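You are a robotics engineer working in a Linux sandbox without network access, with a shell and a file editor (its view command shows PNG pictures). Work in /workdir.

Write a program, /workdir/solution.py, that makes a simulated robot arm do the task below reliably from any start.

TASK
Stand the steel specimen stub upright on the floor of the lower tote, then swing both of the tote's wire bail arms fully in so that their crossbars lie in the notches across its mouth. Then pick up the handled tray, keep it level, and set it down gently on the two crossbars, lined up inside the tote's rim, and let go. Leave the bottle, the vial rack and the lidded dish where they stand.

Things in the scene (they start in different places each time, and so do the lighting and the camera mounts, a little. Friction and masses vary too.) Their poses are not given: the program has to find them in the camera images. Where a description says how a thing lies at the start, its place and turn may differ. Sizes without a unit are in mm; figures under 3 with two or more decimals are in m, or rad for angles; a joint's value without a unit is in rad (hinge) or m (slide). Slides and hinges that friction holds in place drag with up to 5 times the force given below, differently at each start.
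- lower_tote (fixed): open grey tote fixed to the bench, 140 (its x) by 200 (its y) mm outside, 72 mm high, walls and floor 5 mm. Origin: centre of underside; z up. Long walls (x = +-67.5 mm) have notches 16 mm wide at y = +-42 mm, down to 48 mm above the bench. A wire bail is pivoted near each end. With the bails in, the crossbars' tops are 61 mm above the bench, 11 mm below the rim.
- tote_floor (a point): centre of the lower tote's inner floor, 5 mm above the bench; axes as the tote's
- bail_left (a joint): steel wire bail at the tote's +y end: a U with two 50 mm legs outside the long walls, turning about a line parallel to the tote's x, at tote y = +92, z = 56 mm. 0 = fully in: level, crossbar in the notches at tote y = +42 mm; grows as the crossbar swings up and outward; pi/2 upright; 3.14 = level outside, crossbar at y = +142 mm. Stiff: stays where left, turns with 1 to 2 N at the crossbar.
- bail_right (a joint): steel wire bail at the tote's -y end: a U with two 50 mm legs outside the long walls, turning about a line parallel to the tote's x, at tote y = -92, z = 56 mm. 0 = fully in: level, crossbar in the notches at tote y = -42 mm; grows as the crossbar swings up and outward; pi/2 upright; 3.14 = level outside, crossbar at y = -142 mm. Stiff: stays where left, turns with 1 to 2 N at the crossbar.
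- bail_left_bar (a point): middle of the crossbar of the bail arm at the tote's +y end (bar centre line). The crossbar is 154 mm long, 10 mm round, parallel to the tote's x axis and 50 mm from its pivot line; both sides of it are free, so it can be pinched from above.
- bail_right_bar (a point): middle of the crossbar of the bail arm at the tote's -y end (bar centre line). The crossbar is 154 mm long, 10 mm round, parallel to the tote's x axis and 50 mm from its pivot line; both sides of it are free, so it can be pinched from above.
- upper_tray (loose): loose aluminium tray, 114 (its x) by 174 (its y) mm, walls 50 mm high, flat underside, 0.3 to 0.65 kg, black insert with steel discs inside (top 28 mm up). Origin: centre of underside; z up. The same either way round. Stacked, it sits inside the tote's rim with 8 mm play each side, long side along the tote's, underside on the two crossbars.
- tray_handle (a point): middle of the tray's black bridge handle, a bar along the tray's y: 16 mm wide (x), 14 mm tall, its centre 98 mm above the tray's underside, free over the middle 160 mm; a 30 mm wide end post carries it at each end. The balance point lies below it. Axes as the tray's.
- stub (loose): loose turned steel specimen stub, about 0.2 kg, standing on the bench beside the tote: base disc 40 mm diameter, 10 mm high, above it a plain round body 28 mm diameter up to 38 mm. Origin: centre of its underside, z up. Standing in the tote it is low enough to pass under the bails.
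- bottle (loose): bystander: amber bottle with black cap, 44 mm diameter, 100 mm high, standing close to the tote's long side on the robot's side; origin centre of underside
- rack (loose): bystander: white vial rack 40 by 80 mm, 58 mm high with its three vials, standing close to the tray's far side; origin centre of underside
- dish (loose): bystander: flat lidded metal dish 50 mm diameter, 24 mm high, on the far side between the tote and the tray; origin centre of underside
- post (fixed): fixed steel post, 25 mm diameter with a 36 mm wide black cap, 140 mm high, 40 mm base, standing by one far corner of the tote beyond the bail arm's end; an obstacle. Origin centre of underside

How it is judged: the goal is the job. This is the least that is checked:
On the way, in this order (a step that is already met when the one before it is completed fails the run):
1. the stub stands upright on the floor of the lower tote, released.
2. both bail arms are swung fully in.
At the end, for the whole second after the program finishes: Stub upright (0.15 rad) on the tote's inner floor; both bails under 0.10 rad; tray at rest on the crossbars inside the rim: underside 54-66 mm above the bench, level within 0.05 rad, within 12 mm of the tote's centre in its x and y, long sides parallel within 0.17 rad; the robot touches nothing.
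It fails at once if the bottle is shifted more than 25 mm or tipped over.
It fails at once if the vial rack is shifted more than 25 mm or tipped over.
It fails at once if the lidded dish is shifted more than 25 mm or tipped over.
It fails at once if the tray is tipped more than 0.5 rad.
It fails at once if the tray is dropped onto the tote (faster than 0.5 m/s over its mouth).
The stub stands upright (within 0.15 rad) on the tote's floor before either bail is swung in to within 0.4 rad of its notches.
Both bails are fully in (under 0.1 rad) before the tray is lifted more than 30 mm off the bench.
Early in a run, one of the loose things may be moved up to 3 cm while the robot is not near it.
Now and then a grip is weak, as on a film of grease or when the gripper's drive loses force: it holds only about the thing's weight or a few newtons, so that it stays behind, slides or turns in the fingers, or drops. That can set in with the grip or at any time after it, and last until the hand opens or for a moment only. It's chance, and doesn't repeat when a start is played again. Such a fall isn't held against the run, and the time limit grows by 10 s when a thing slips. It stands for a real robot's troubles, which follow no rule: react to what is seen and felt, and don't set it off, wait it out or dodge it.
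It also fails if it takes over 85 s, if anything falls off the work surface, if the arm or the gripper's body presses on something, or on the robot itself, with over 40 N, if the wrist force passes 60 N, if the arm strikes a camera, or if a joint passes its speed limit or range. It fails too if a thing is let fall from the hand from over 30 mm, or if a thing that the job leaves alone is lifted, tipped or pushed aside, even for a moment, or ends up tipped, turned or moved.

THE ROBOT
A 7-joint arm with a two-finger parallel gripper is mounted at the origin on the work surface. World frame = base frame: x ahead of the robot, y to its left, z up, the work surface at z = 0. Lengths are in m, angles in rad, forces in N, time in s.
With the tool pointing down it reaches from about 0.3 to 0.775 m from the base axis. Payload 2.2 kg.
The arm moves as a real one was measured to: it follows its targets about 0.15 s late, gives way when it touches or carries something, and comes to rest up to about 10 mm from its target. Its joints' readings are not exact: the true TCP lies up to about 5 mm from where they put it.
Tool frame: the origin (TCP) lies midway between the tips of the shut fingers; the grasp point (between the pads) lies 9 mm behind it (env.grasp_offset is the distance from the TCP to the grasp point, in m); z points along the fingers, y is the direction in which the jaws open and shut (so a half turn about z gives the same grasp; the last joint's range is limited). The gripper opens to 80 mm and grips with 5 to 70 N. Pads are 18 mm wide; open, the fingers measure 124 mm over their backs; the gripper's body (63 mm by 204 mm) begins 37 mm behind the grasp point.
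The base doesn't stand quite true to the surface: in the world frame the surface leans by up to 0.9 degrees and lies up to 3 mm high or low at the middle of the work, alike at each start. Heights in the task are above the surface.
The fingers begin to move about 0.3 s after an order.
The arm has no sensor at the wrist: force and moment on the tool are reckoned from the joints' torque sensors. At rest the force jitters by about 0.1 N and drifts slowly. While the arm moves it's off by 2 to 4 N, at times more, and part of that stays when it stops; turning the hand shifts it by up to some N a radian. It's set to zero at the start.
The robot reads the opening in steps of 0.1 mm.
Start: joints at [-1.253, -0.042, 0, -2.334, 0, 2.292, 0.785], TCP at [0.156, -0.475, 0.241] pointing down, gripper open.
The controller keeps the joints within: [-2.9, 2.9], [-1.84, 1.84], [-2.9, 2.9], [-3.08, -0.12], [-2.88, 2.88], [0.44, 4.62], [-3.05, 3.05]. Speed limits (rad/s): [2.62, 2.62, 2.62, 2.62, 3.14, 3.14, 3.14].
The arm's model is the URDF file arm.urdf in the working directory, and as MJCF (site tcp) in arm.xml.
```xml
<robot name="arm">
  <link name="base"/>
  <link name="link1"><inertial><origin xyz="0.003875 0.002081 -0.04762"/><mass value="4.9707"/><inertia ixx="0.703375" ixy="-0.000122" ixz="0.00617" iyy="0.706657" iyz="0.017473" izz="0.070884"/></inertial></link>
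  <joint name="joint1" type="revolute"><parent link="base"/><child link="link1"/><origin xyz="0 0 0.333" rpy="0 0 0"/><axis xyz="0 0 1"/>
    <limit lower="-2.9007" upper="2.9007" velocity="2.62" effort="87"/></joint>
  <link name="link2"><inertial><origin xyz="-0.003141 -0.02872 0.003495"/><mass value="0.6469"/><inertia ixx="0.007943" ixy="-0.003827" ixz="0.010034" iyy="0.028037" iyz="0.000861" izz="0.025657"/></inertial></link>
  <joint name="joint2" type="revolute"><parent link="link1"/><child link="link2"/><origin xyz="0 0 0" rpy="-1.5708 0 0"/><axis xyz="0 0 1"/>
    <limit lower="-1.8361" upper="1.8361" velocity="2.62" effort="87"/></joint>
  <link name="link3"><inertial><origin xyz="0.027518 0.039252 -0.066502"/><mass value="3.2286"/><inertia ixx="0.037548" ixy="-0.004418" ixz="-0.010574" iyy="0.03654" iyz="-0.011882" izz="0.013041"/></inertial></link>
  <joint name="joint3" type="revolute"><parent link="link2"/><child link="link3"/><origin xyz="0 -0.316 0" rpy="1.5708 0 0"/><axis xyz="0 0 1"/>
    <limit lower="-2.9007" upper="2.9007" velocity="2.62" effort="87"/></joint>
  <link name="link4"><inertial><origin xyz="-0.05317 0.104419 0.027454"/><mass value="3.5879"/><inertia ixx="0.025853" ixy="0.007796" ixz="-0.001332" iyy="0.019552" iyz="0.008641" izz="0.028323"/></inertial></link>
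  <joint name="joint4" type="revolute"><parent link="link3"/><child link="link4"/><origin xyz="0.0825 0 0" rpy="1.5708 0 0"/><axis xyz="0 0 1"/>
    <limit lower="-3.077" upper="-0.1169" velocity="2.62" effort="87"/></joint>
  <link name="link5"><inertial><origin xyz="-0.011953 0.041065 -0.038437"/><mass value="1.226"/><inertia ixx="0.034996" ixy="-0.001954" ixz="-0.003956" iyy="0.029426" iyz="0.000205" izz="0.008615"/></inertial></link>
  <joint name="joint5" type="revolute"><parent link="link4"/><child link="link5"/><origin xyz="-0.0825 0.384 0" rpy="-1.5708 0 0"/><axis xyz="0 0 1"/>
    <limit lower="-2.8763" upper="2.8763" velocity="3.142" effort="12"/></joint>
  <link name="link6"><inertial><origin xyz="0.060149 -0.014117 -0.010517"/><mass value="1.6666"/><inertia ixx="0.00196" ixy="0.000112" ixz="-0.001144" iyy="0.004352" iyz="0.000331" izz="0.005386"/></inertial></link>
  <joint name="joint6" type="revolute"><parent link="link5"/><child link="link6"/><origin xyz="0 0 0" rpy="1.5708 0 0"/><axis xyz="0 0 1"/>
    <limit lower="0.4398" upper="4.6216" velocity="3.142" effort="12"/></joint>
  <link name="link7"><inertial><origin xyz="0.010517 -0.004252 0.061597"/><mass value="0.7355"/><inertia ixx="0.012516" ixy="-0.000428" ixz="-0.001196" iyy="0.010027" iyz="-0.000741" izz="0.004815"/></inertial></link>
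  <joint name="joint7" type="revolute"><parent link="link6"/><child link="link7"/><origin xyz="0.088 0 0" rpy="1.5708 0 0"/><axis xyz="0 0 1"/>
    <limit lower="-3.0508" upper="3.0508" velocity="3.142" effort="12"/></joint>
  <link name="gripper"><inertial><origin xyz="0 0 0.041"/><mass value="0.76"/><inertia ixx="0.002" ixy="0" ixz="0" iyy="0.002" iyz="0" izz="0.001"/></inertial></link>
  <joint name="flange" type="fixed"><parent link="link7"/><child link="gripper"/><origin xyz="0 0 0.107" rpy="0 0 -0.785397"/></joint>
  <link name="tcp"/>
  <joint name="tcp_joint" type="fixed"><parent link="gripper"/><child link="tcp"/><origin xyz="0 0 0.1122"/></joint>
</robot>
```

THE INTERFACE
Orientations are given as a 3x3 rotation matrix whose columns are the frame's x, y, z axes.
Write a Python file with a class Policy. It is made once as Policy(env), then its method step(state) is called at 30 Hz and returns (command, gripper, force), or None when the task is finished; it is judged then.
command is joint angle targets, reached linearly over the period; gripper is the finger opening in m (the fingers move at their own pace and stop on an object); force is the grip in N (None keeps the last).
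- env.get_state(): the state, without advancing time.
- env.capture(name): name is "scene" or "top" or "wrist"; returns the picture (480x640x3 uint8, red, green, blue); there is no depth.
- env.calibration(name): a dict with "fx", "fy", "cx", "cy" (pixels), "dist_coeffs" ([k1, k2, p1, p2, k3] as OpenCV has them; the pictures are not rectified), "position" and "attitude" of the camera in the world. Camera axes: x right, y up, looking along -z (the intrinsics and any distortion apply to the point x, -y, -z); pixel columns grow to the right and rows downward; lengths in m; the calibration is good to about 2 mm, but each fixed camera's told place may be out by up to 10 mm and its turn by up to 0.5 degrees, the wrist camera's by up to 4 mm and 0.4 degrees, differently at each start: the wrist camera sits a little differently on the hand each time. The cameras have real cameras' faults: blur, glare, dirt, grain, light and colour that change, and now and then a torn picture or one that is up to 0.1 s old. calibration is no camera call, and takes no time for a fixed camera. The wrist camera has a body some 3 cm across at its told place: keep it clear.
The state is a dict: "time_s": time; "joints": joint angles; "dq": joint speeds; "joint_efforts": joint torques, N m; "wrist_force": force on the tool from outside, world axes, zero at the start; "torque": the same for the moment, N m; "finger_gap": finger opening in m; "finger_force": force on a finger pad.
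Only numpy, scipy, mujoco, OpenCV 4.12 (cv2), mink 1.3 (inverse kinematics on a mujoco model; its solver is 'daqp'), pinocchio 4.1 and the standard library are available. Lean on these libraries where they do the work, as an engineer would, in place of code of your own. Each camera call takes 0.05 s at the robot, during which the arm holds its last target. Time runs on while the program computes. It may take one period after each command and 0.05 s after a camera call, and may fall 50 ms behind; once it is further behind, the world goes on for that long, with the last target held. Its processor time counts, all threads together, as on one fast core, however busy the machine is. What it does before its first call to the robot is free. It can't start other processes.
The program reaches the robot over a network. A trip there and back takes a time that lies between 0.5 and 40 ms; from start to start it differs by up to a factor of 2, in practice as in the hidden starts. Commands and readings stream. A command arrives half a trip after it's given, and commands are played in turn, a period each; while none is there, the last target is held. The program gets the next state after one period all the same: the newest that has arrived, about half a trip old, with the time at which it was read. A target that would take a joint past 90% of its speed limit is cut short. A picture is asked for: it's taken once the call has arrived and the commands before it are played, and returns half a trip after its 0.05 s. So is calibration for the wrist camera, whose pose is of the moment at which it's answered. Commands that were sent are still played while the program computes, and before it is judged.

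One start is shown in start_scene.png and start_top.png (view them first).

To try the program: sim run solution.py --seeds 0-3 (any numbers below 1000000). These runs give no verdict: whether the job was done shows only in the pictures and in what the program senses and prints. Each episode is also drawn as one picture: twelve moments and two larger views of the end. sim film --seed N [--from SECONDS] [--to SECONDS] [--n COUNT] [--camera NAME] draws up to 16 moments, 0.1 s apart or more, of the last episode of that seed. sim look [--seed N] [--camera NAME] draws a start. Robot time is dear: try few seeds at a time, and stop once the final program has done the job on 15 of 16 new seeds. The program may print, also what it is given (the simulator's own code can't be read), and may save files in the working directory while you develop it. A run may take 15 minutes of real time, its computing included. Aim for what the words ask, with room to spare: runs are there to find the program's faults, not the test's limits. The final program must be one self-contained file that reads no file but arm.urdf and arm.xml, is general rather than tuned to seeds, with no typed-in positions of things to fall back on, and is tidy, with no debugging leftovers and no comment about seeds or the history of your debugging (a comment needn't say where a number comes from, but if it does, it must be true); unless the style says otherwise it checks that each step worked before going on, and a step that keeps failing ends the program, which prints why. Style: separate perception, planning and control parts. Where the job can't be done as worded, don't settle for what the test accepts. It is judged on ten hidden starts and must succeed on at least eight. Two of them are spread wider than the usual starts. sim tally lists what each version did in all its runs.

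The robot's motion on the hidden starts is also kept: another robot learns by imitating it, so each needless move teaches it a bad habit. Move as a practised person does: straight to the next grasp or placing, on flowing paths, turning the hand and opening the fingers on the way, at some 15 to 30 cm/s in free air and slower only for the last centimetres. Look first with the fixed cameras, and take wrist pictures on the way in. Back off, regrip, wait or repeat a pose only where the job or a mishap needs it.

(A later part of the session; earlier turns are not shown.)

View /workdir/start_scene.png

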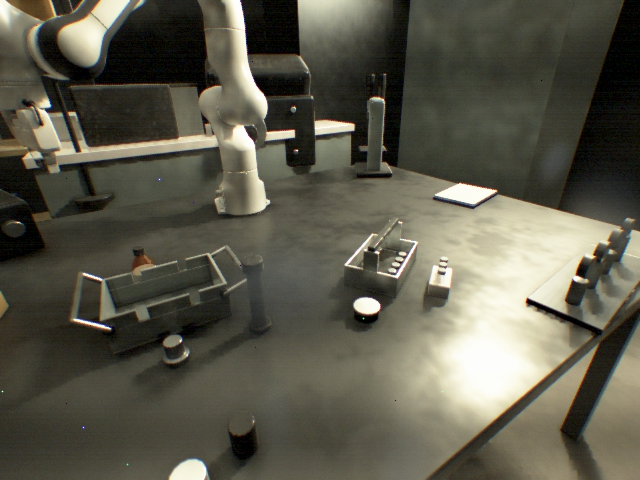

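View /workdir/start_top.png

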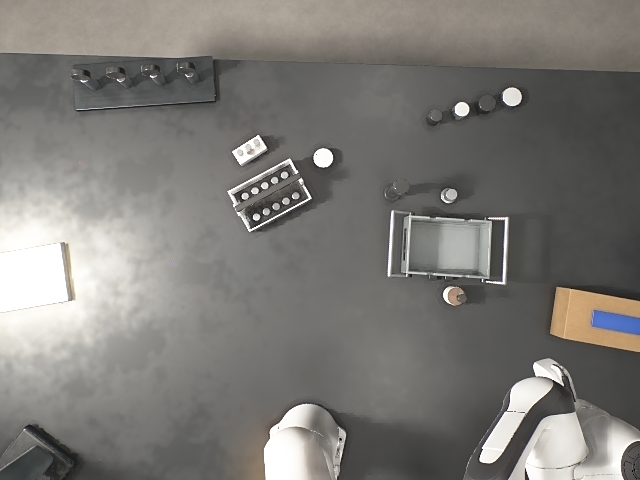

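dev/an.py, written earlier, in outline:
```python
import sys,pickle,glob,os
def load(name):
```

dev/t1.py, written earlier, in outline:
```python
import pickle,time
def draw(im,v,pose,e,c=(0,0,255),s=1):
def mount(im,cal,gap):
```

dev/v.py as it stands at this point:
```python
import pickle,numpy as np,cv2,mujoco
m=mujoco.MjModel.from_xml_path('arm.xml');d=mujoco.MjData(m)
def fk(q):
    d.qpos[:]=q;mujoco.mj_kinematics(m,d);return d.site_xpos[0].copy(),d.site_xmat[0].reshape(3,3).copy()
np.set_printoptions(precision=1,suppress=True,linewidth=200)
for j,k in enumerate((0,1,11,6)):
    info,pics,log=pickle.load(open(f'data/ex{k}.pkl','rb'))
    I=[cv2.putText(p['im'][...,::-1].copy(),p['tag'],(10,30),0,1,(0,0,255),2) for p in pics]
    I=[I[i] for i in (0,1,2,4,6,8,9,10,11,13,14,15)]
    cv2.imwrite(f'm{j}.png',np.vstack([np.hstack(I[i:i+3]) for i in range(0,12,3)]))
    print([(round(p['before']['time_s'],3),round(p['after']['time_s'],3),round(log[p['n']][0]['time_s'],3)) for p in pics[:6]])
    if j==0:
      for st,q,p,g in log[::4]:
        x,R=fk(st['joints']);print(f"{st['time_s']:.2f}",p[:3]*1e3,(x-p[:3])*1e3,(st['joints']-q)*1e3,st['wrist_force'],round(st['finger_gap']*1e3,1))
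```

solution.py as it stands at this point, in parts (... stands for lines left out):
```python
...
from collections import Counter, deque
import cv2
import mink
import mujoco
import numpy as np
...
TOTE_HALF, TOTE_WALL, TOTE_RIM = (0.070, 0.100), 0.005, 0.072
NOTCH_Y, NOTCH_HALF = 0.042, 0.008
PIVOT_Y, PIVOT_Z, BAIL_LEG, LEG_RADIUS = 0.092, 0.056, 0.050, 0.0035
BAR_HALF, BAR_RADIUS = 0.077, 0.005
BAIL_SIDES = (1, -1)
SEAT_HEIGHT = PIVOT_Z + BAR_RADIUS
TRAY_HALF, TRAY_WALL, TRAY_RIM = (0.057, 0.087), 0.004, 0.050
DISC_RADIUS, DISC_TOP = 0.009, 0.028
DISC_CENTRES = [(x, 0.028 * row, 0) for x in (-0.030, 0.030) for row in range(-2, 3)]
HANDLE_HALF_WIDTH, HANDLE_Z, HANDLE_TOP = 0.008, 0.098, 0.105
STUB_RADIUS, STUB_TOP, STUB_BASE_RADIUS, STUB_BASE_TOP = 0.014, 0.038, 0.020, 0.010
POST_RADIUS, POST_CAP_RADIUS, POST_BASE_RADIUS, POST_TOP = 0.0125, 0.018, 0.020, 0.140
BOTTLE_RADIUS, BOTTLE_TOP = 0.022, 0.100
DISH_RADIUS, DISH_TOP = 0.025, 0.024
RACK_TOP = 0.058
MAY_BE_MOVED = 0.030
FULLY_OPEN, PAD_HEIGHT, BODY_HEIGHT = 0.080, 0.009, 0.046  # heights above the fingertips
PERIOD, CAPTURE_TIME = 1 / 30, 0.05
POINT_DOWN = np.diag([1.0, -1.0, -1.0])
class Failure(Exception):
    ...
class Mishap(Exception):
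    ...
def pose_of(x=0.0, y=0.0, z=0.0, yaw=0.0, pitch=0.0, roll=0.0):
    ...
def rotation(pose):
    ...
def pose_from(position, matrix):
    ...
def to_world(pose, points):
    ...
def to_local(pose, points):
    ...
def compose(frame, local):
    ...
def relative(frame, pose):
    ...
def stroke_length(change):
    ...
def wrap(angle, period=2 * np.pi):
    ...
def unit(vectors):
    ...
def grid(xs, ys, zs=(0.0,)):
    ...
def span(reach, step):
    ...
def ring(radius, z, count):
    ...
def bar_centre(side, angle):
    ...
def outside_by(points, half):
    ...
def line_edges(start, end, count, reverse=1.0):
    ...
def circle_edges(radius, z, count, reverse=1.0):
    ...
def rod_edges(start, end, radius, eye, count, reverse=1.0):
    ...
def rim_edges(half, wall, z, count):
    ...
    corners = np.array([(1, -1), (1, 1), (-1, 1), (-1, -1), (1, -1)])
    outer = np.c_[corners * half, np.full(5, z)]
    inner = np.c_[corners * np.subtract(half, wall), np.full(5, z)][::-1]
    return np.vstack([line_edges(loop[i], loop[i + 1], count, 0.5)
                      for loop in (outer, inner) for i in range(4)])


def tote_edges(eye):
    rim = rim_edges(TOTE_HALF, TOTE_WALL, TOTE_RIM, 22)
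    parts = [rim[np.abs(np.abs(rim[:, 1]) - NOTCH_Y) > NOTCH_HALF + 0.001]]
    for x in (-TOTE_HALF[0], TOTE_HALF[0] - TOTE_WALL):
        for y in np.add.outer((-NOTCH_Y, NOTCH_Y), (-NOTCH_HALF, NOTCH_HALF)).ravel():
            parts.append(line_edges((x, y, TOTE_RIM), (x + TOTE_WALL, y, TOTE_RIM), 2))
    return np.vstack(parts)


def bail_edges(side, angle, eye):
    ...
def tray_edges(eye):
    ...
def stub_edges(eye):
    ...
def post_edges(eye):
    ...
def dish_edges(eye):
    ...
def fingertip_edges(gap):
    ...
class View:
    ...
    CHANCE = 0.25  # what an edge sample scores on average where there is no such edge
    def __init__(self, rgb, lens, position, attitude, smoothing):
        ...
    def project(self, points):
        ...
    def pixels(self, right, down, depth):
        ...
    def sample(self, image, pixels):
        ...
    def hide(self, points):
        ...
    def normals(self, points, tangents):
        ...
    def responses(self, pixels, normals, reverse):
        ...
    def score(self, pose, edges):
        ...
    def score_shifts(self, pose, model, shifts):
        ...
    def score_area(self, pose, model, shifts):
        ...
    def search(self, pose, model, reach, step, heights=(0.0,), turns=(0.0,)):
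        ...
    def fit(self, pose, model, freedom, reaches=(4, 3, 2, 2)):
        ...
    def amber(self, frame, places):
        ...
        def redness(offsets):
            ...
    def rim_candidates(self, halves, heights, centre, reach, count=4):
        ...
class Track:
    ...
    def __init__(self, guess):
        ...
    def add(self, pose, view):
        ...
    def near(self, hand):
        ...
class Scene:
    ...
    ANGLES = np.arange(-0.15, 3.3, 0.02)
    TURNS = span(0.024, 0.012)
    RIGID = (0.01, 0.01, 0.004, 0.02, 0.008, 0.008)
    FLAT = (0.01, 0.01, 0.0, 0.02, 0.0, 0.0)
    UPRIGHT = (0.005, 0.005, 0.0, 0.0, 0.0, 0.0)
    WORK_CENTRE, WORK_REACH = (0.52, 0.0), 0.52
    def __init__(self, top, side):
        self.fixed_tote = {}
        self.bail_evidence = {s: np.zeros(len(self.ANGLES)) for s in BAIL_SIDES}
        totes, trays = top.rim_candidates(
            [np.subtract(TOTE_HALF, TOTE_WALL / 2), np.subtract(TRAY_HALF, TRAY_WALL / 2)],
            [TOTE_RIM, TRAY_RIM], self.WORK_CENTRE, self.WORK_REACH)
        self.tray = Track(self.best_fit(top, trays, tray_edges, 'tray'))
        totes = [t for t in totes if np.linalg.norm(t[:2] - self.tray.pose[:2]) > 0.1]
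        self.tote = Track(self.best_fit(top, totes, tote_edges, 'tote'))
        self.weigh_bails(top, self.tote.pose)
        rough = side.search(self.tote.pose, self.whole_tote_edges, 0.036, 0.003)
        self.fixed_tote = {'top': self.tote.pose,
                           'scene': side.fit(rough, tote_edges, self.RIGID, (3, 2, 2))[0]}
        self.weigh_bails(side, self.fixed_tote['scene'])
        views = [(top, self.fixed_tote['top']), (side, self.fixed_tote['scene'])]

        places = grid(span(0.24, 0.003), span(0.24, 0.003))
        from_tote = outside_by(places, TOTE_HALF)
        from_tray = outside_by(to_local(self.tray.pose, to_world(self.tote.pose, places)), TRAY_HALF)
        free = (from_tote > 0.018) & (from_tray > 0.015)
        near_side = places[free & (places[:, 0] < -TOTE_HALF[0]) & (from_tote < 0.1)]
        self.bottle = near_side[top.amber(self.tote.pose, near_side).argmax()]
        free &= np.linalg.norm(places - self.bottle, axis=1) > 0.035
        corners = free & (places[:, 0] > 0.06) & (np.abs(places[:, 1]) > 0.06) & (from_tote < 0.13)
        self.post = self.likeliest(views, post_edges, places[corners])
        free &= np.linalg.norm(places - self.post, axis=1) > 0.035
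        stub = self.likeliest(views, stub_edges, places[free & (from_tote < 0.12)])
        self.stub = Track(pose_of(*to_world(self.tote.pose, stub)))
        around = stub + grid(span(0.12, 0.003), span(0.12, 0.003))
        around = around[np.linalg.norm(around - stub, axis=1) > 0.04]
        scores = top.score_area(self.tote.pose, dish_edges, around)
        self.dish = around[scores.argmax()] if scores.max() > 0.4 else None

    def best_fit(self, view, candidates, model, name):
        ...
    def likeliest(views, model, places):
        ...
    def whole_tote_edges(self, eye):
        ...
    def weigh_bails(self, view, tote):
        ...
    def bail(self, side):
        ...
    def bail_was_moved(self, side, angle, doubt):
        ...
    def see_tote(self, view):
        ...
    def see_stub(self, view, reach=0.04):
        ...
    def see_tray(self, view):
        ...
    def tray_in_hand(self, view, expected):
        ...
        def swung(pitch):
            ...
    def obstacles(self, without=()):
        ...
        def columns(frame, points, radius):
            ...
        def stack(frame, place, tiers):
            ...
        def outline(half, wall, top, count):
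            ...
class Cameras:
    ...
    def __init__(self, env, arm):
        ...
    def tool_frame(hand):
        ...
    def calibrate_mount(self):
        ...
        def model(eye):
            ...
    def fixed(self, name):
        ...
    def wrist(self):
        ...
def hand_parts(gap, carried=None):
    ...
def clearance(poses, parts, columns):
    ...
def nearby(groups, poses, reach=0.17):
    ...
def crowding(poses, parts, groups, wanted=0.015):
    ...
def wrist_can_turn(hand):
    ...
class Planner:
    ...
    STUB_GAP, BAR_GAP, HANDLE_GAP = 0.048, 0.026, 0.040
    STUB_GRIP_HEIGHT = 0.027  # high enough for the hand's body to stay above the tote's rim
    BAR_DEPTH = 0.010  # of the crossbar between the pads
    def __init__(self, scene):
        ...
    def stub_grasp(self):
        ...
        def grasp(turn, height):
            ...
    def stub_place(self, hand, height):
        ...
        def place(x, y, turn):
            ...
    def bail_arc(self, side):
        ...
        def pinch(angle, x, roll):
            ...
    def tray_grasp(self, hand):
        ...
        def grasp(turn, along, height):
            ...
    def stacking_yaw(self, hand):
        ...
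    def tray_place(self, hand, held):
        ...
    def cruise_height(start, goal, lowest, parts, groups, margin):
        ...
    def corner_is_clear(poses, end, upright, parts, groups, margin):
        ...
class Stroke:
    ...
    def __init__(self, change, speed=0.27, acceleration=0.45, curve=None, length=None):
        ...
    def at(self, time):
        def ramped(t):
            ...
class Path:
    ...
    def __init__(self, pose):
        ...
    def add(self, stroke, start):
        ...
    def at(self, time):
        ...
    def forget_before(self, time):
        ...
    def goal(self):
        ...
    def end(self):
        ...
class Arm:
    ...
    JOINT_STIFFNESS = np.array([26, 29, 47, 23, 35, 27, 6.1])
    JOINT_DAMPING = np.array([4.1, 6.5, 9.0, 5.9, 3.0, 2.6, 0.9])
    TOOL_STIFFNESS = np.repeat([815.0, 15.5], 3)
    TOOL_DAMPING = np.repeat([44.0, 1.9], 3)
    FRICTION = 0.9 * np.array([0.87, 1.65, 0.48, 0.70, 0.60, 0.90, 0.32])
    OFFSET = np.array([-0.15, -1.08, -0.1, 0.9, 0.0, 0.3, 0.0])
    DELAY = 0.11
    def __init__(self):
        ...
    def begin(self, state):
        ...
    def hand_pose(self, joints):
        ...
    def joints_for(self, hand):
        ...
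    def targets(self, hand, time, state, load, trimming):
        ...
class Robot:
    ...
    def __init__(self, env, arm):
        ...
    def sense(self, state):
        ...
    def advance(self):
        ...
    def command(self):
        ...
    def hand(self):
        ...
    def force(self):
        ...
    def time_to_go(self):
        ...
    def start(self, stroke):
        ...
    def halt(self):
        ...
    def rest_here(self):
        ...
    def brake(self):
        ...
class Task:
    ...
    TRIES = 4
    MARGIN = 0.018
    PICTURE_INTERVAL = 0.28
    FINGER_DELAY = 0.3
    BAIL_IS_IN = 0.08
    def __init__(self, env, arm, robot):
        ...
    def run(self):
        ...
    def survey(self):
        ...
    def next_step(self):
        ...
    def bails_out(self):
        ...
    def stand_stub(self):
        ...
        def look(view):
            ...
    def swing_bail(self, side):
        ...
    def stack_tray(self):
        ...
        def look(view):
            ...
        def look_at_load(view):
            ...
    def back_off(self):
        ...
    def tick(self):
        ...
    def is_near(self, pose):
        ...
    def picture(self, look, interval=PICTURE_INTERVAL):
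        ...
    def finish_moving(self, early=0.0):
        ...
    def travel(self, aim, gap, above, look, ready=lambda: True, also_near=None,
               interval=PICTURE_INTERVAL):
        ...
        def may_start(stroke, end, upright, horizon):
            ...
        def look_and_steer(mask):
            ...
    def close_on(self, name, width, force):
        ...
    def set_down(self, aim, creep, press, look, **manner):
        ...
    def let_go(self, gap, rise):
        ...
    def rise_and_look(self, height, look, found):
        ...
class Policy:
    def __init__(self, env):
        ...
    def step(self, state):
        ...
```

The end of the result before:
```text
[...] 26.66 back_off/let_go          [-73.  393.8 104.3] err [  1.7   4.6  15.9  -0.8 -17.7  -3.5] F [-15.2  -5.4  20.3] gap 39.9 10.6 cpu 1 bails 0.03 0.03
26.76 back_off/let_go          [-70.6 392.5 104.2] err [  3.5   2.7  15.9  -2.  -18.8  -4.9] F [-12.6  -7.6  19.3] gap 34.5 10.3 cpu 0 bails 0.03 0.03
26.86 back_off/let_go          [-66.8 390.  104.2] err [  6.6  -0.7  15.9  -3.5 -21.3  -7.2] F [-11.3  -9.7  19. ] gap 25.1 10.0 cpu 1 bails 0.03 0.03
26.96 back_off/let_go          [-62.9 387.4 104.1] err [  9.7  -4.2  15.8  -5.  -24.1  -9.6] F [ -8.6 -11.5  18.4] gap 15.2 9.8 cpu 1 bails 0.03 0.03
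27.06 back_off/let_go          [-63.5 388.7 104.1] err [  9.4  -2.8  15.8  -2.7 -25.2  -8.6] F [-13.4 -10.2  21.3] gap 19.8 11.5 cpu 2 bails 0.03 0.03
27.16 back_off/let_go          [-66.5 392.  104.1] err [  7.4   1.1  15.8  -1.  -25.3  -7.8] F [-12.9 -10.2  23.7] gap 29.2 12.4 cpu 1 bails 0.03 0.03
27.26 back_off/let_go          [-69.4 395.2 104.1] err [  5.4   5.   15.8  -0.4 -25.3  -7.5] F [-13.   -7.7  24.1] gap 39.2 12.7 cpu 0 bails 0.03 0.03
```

```bash
cd /workdir; cp data/run_530_-115.pkl data/second.pkl;  python dev/an.py last steps 14.2 15.2 2 | cut -c1-175; python dev/an.py last pics 13 26
```

View /workdir/m0.png

```text
14.21 swing_bail/tick          [  0.6 143.9  56.8] err [ 1.5  2.9 -0.1  1.5 -3.   1.4] F [-6.1  1.  -2.3] gap 9.4 25.0 cpu 1 bails 2.93 0.01
14.28 swing_bail/tick          [  0.7 143.9  57.1] err [ 1.7  3.3 -1.7  1.5 -3.4  1.5] F [-4.5  1.5 -6.3] gap 9.4 25.0 cpu 1 bails 2.93 0.01
14.34 swing_bail/tick          [  0.8 143.6  58.4] err [ 2.   4.1 -4.1  1.2 -3.8  1.6] F [-3.7  4.3 -9.4] gap 9.4 25.0 cpu 1 bails 2.93 0.01
14.41 swing_bail/tick          [  0.8 143.2  61.3] err [ 2.6  5.8 -6.5  2.1 -4.4  1.8] F [ -2.7   6.7 -10.1] gap 9.4 25.0 cpu 1 bails 2.93 0.01
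14.47 swing_bail/tick          [  0.8 142.2  66.1] err [ 3.2  8.3 -7.8  3.7 -4.7  2. ] F [-2.9  8.7 -9.1] gap 9.4 25.0 cpu 2 bails 2.93 0.01
14.54 swing_bail/tick          [  0.8 140.3  72.2] err [ 3.9 10.9 -7.4  5.4 -5.1  2.5] F [-4.2 10.7 -7.2] gap 9.3 25.0 cpu 1 bails 2.93 0.01
14.61 swing_bail/tick          [  0.7 137.4  79. ] err [ 4.4 13.2 -5.7  7.  -5.8  3.2] F [-3.5 11.8 -4.8] gap 9.2 25.2 cpu 1 bails 2.93 0.01
14.68 swing_bail/tick          [  0.6 133.3  85.9] err [ 4.8 15.1 -3.   8.3 -6.7  4.1] F [-3.7 14.4 -2.4] gap 8.8 24.8 cpu 2 bails 2.93 0.01
14.74 swing_bail/tick          [  0.4 127.9  92.6] err [ 4.9 16.2  0.4  9.1 -7.7  4.9] F [-5.3 14.2  2.1] gap 8.2 24.3 cpu 1 bails 2.93 0.01
14.81 swing_bail/tick          [  0.2 121.1  98.6] err [ 4.7 16.4  4.2  9.7 -8.7  5.1] F [-5.8 13.6  6.9] gap 7.4 23.6 cpu 1 bails 2.93 0.01
14.88 swing_bail/tick          [ -0.1 112.9 103.6] err [ 4.1 15.5  7.9  9.5 -9.6  5.1] F [-6.7 11.4  9.5] gap 6.6 22.6 cpu 1 bails 2.93 0.01
14.94 back_off/let_go          [ -0.2 103.9 107.4] err [  3.6  13.9  11.6   8.9 -12.3   5.5] F [-9.  10.3 12.3] gap 4.8 19.0 cpu 2 bails 1.77 0.01
15.01 back_off/let_go          [ -0.4  93.9 109.6] err [  2.6  11.3  14.7   7.2 -13.1   5.4] F [-7.8  6.7 10.7] gap 2.0 6.3 cpu 1 bails 1.77 0.01
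15.07 back_off/let_go          [ -0.6  82.7 108.7] err [  1.3   7.3  15.6   4.8 -10.7   4.6] F [-11.9   2.5  19.2] gap 0.6 9.6 cpu 0 bails 1.77 0.01
15.14 back_off/let_go          [ -0.9  72.1 105.8] err [-0.2  3.  14.5  2.5 -7.1  3.5] F [-8.9  0.6  8.9] gap 0.5 4.3 cpu 1 bails 1.77 0.01
```

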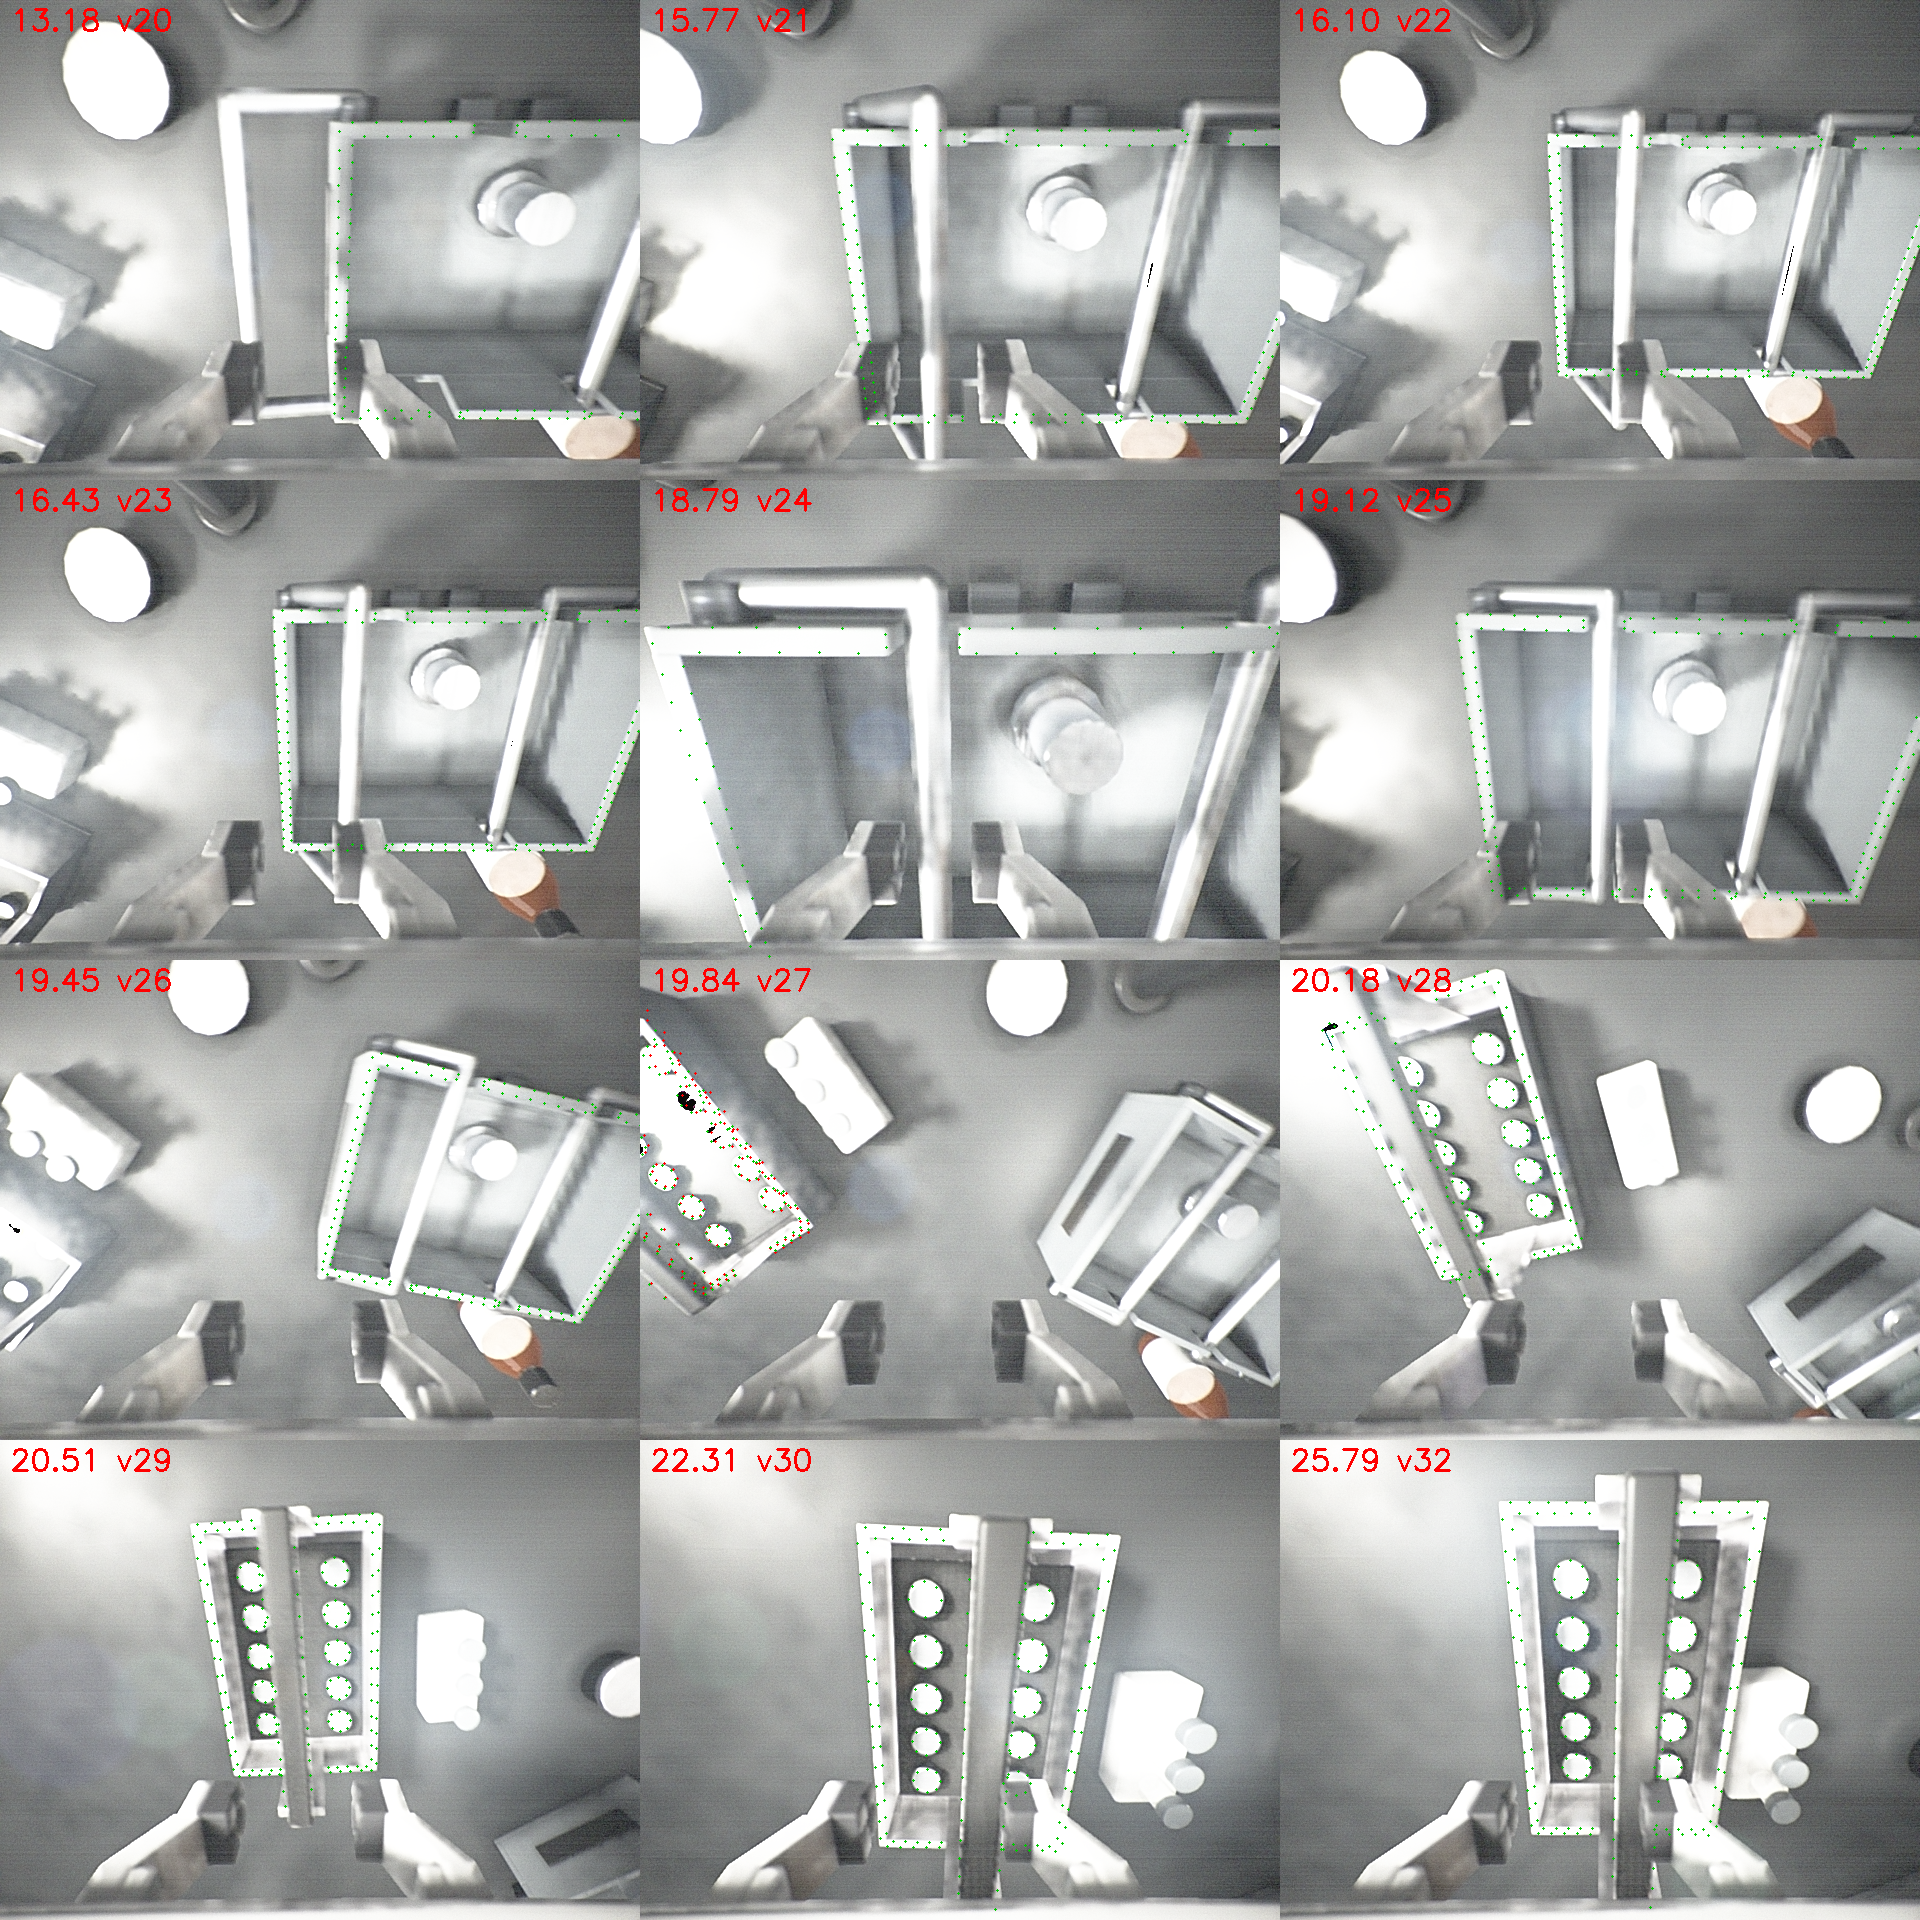

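```bash
cd /workdir; cat > dev/bail.py <<'E'
import sys;sys.path.insert(0,'dev')
from an import *
L=load(sys.argv[1]);side=int(sys.argv[2]);t1=float(sys.argv[3]);A=np.arange(float(sys.argv[4]),float(sys.argv[5]),.03)
print(' '*20,' '.join('%3d'%(a*100) for a in A));I=[]
for t,n,p,vis,q,k in L['fits']:
    e=L['views'][k]
    if n!='tote_edges' or t>t1 or e[2] is None or vis<.3 or t<float((sys.argv[6:] or [0])[0]): continue
    v=view(e);eye=to_local(p,v.position);sc=v.score(p,bail_edges(side,A,eye))
    print(f'{t:5.2f} {eye[1]*1e3:5.0f} {eye[2]*1e3:4.0f} {vis:.1f}',' '.join('%3d'%(s*100) for s in sc))
    a=A[sc.argmax()];im=cv2.resize(v.rgb[...,::-1],None,fx=2,fy=2,interpolation=cv2.INTER_CUBIC)
    for u in v.project(to_world(p,bail_edges(side,a,eye)[:,:3])): cv2.circle(im,tuple(np.round(u*2+.5).astype(int)),2,(0,0,255),-1)
    c=np.clip(v.project(to_world(p,bar_centre(side,np.array(a))))*2,(240,350),(1040,610));I.append(cv2.putText(cv2.getRectSubPix(im,(480,700),tuple(map(float,c))),f'{t:.2f} {a:.2f}',(5,30),0,1,(0,0,255),2))
I=I[-8:];I+=[I[0]*0]*(8-len(I));cv2.imwrite('m0.png',np.vstack([np.hstack(I[:4]),np.hstack(I[4:])]))
E
python dev/bail.py last 1 13.5 2.6 3.25
```

View /workdir/m0.png

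```text
                     260 263 265 268 271 274 277 280 283 286 289 292 295 298 301 304 307 310 313 316 319 322
 2.40  -206  287 0.7  -4  -4  -4  -4  -3  -2  -2  -4  -4  -3   0   4   3   0  -3   3  -1  -5  -4  -1  -1  -2
 2.73  -140  277 0.8  -4  -5  -4  -2  -1  -1  -3  -3  -2   0   5  11   9   1  -5   4  -3 -11 -11  -7  -1  -4
 3.05   -50  263 0.6 -15 -13 -13 -12 -15 -15 -15 -13 -10  -5  -1   0  -3 -10  -4  -2 -10 -18 -14 -14 -10  -7
 5.55   -13  215 0.6 -10  -9 -10 -10  -9 -13  -7  -8  -8  -2   4   4   1  -2  -7  11   6  -9  -7 -14  -9  -2
 5.88   -18  184 0.7  -1  -1  -1   0  -1  -1   0  -2  -2   0   2   3   2   2   0  -4   6   2   0  -1  -2  -4
 8.33   -19  209 0.7  -3  -3  -3  -1   0   0  -2  -1  -1   0   7  10   8   8   3   8   4  -8  -6  -8  -3  -6
 8.67   -72  205 0.5   0   0   0   0   0   0   0   0   1   1   2   2   2   0   0  -1   0   0  -1  -1  -1   0
 8.99  -137  203 0.4   0   0   0   0   0   0   0   0   0   0   0   0   0   0   0   0   0   0   0   0   0   0
12.18   -53  140 0.3   0   0   0   0   0   0   0   0   0   0   0   0   0   0   0   0   0   0   0   0   0   0
12.52   -45  190 0.6   0   0  -1   0   0   0   0   0   0   0   0   0   0   0   0  -1  -1   0  -1  -1  -2  -2
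12.85    28  204 0.8 -13 -13 -12 -10  -9  -6  -1   2   7  11  14  10   5   9  23  15   4  -1  -2   0   3   8
13.18   108  193 0.4  -6  -5  -4  -2   2   6   9  11  12  12  12  14  16  16  14   9   4   3   2   1   0   0
```

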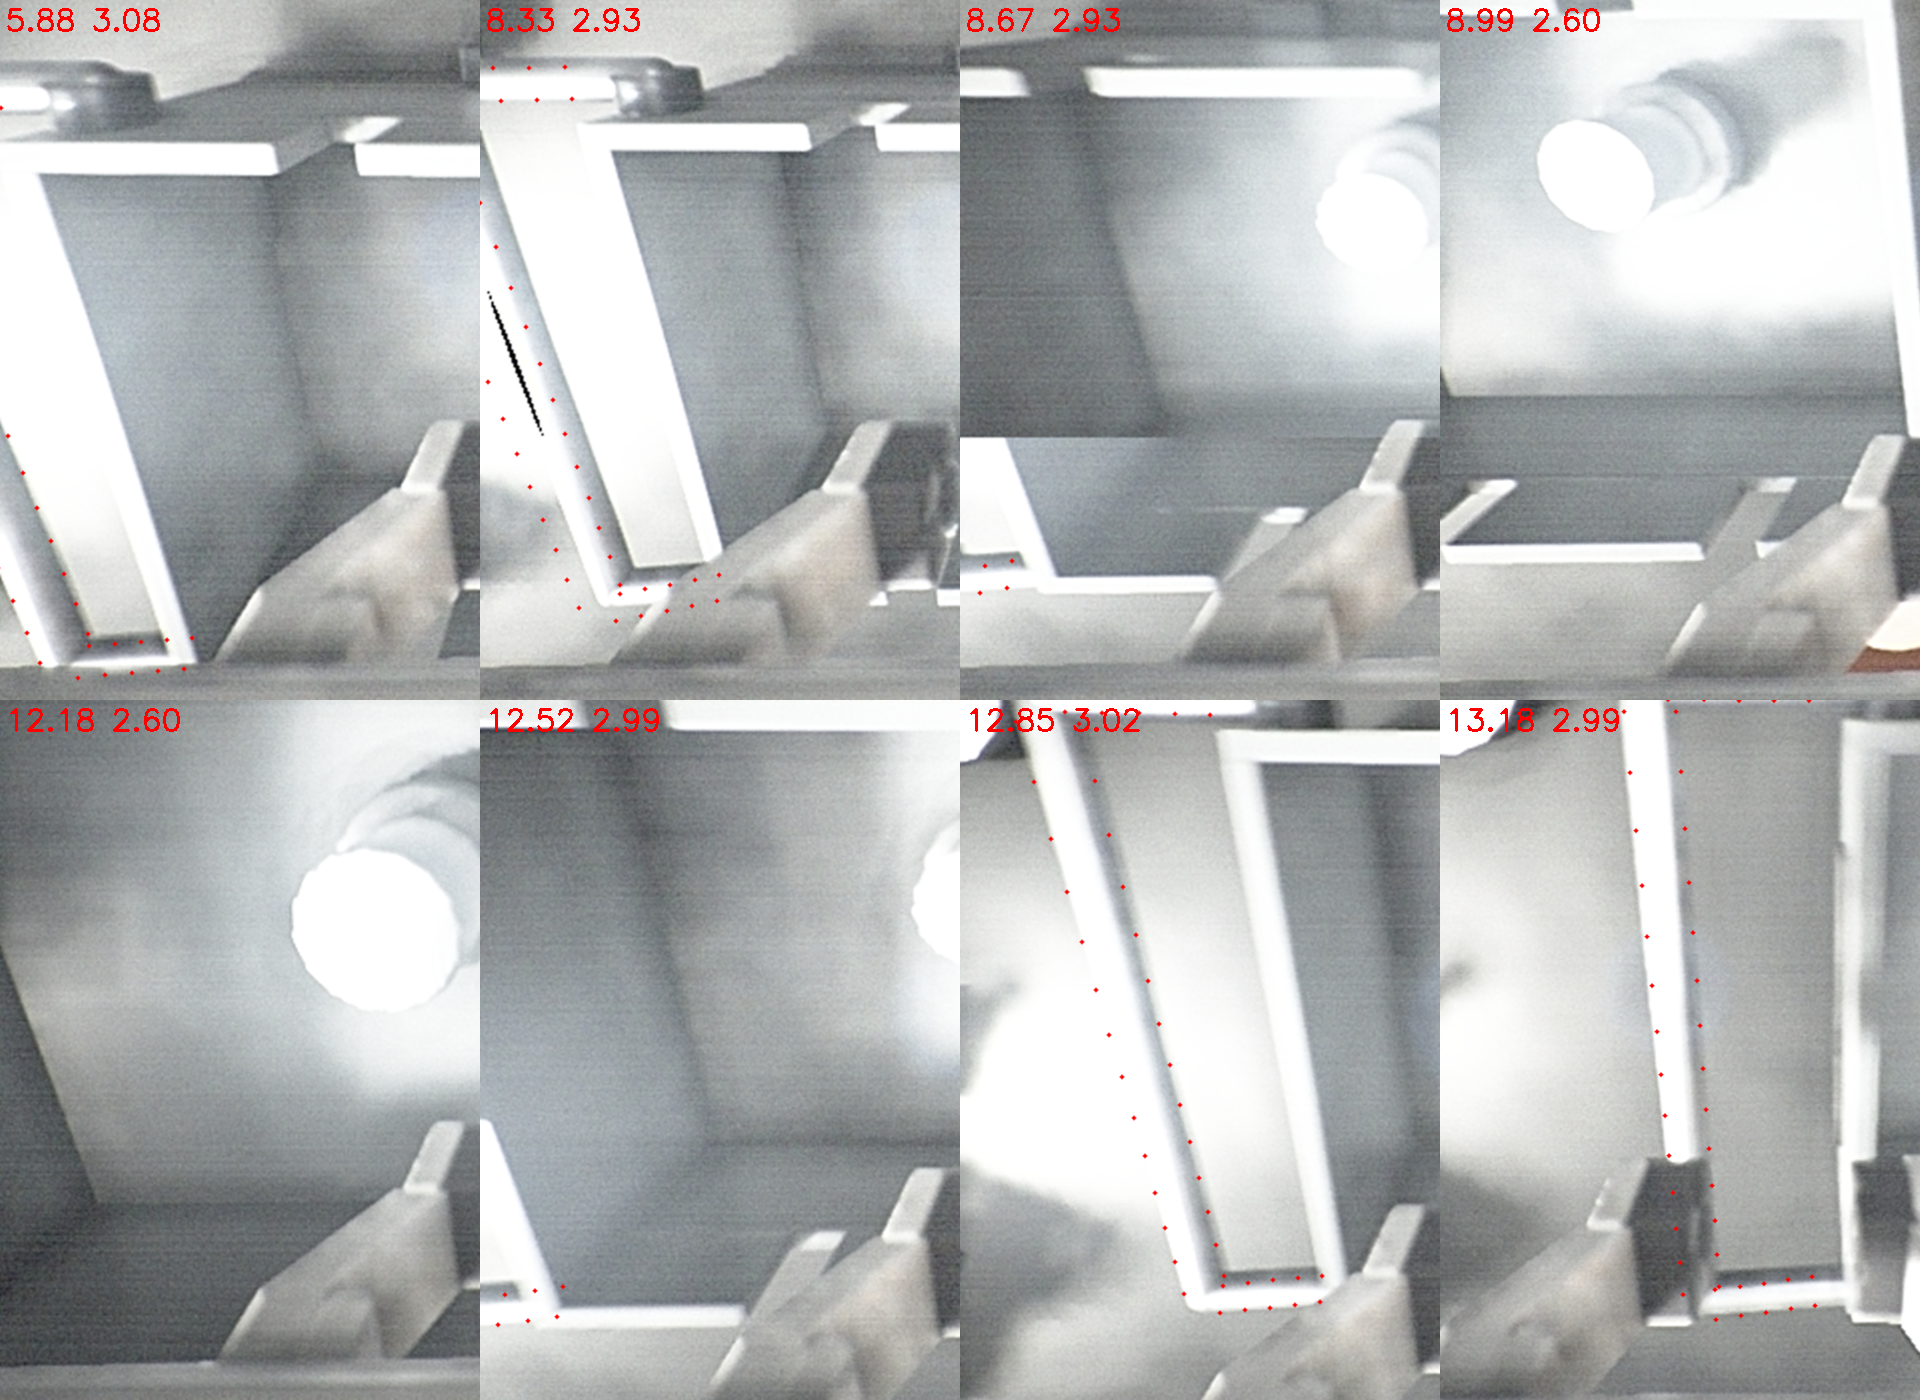

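```bash
cd /workdir; cat > dev/bail2.py <<'E'
import sys;sys.path.insert(0,'dev')
from an import *
import t1
def rod(side,A,eye,r,rev=1.):
    bar=bar_centre(side,A);al=np.array([.072,0,0]);return rod_edges(bar-al,bar+al,r,eye,14,rev)
def legs(side,A,eye,rev):
    e=bail_edges(side,A,eye)[:,28:].copy();e[...,6]=rev;return e
def variants(v,p,side,A):
    eye=to_local(p,v.position);S=lambda e:v.score(p,e)
    old=S(bail_edges(side,A,eye));e=rod(side,A,eye,.005);l,r=S(e[:,:14]),S(e[:,14:]);sil=(l+r)/2;lg=S(legs(side,A,eye,1))
    out=np.maximum.reduce([S(rod(side,A,eye,x)[:,h]) for x in(.0075,.009) for h in(slice(0,14),slice(14,28))])
    out2=(S(rod(side,A,eye,.0075))+S(rod(side,A,eye,.009)))/2
    return old,.6*sil+.4*lg,.6*(sil-.8*out2)+.4*lg,.6*(sil-.5*np.maximum(out,0))+.4*lg
sets={}
for k in (0,1,11,6):
    info,pics,log=pickle.load(open(f'data/ex{k}.pkl','rb'));cal=info['wrist'][1]
    M=t1.mount(pics[4]['im'],cal,.08)[0];mp=to_local(M,t1.MP);mr=rotation(M).T@t1.MR;g=info['tote'];V=[]
    for p in [pics[i] for i in(0,1,2,3,4,9,10)]:
        x,R=t1.fk(p['before']['joints']);v=View(p['im'],cal,x+R@mp,R@mr,1.2)
        for s in(1,-1): v.hide(to_world(pose_from(x,R),np.vstack([grid((-.011,.011),(s*.037,s*.057),(0,)),grid((-.012,.012),(s*.037,s*.068),(-.046,))])))
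        v.field[428:]=0
        P,vis,q=v.fit(v.search(pose_of(g[0],g[1],0,g[2]+.02),tote_edges,.024,.002,turns=span(.02,.01)),tote_edges,Scene.RIGID)
        if q>.55:V.append((v,P))
    sets[k]=V
L=pickle.load(open('data/second.pkl','rb'))
sets['run0']=[(view(L['views'][k]),p) for t,n,p,vis,q,k in L['fits'] if n=='tote_edges' and vis>.4 and t<13.5 and L['views'][k][2] is not None]
A=np.arange(1,3.3,.02)
for k,V in sets.items():
    for side in(1,-1):
        R=np.array([variants(v,p,side,A) for v,p in V]);print(k,side)
        for j in range(4):
            s=np.convolve(R[:,j].sum(0),(.25,.5,.25),'same');b=A[s.argmax()];m=abs(A-b)<.25
            print('   %.2f margin %.2f far %.2f'%(b,s.max()-s[abs(A-b)>.07].max(),s.max()-s[~m].max()),' '.join('%.2f'%A[m][r[m].argmax()] if r[m].max()>.08 else '    ' for r in R[:,j]))
E
OMP_NUM_THREADS=1 python dev/bail2.py
```

```text
0 1
   2.94 margin 0.26 far 0.47 2.94 2.94                     3.06
   3.06 margin 0.02 far 0.45 3.06 3.06                     3.06
   3.06 margin 0.34 far 0.58 3.06 3.06                     3.06
   3.06 margin 0.36 far 0.49 3.06 3.06                     3.06
0 -1
   2.66 margin 0.89 far 1.54 2.64 2.66 2.58 2.60 2.62 2.68 2.70
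   2.66 margin 0.96 far 1.43 2.64 2.66 2.58 2.62 2.62 2.68 2.70
   2.66 margin 1.21 far 1.54 2.66 2.66 2.58 2.62 2.62 2.68 2.70
   2.66 margin 1.28 far 1.48 2.66 2.66 2.58 2.62 2.62 2.68 2.70
1 1
   2.30 margin 0.01 far 0.12           2.22 2.30 2.22      2.10
   2.22 margin 0.05 far 0.06      2.44 2.20 2.34 2.22      2.10
   2.22 margin 0.06 far 0.15      2.04 2.20 2.34 2.22      2.32
   2.22 margin 0.05 far 0.17      2.42 2.20 2.34 2.22      2.32
1 -1
   2.02 margin 0.18 far 0.83 2.00 2.06 2.20 2.10 2.02 2.02 2.10
   2.02 margin 0.16 far 0.53 2.00 2.06 2.20 2.10 2.08 2.02 2.10
   2.08 margin 0.43 far 0.97 2.00 2.08 2.20 2.12 2.10 2.10 2.10
   2.08 margin 0.42 far 1.00 2.00 2.08 2.20 2.12 2.08 2.02 2.10
11 1
   2.86 margin 0.44 far 0.55      2.64 2.86 2.86 2.86      2.86
   2.86 margin 0.68 far 0.80 2.84 2.86 2.86 2.86 2.88      2.86
   2.86 margin 0.93 far 1.06 2.86 2.86 2.86 2.86 2.88      2.86
   2.86 margin 0.94 far 1.11 2.84 2.86 2.86 2.86 2.88      2.86
11 -1
   2.88 margin 0.61 far 2.10 2.88 2.88 2.84 2.86 2.86 2.88 2.90
   2.88 margin 0.61 far 1.91 2.88 2.88 2.86 2.86 2.90 2.88 2.90
   2.90 margin 0.69 far 2.20 2.88 2.88 2.86 2.86 2.90 2.90 2.90
   2.88 margin 0.65 far 2.29 2.88 2.90 2.86 2.86 2.90 2.88 2.90
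6 1
   2.94 margin 0.11 far 0.20           2.94 2.94 2.72      2.94
   2.94 margin 0.38 far 0.47      2.94 2.94 2.94 2.72      2.94
   2.94 margin 0.59 far 0.72      2.94 2.94 2.94 2.94      2.94
   2.94 margin 0.59 far 0.71      2.94 2.94 2.94 2.72      2.94
6 -1
   2.08 margin 0.00 far 0.92 1.98 2.08 2.00 2.08 2.08 2.08 2.08
   2.08 margin 0.10 far 0.79 1.98 2.08 2.00 1.84 2.08 2.08 2.08
   2.08 margin 0.48 far 1.16 1.98 2.08 2.08 2.08 2.08 2.08 2.08
   2.08 margin 0.48 far 1.33 2.18 2.08 2.08 2.08 2.08 2.08 2.08
run0 1
   2.92 margin 0.21 far 0.81      2.94      3.06      3.06           3.02 2.98
   3.06 margin 0.14 far 0.88 3.06 3.06      3.06 3.08 3.06           3.02 2.98
   3.06 margin 0.68 far 1.46 3.06 3.06 3.04 3.06 3.08 3.06           3.02 2.96
   3.06 margin 0.71 far 1.26 3.06 3.06      3.06 3.08 3.06           3.02 2.98
run0 -1
   2.66 margin 0.42 far 1.01 2.66 2.66 2.54 2.56 2.62 2.72 2.86               
   2.66 margin 0.41 far 0.92 2.66 2.68 2.54 2.58 2.62 2.72 2.90               
   2.66 margin 0.60 far 1.01 2.66 2.68 2.52 2.58 2.78 2.72 2.90               
   2.66 margin 0.61 far 1.02 2.66 2.68 2.54 2.58 2.76 2.72 2.90
```

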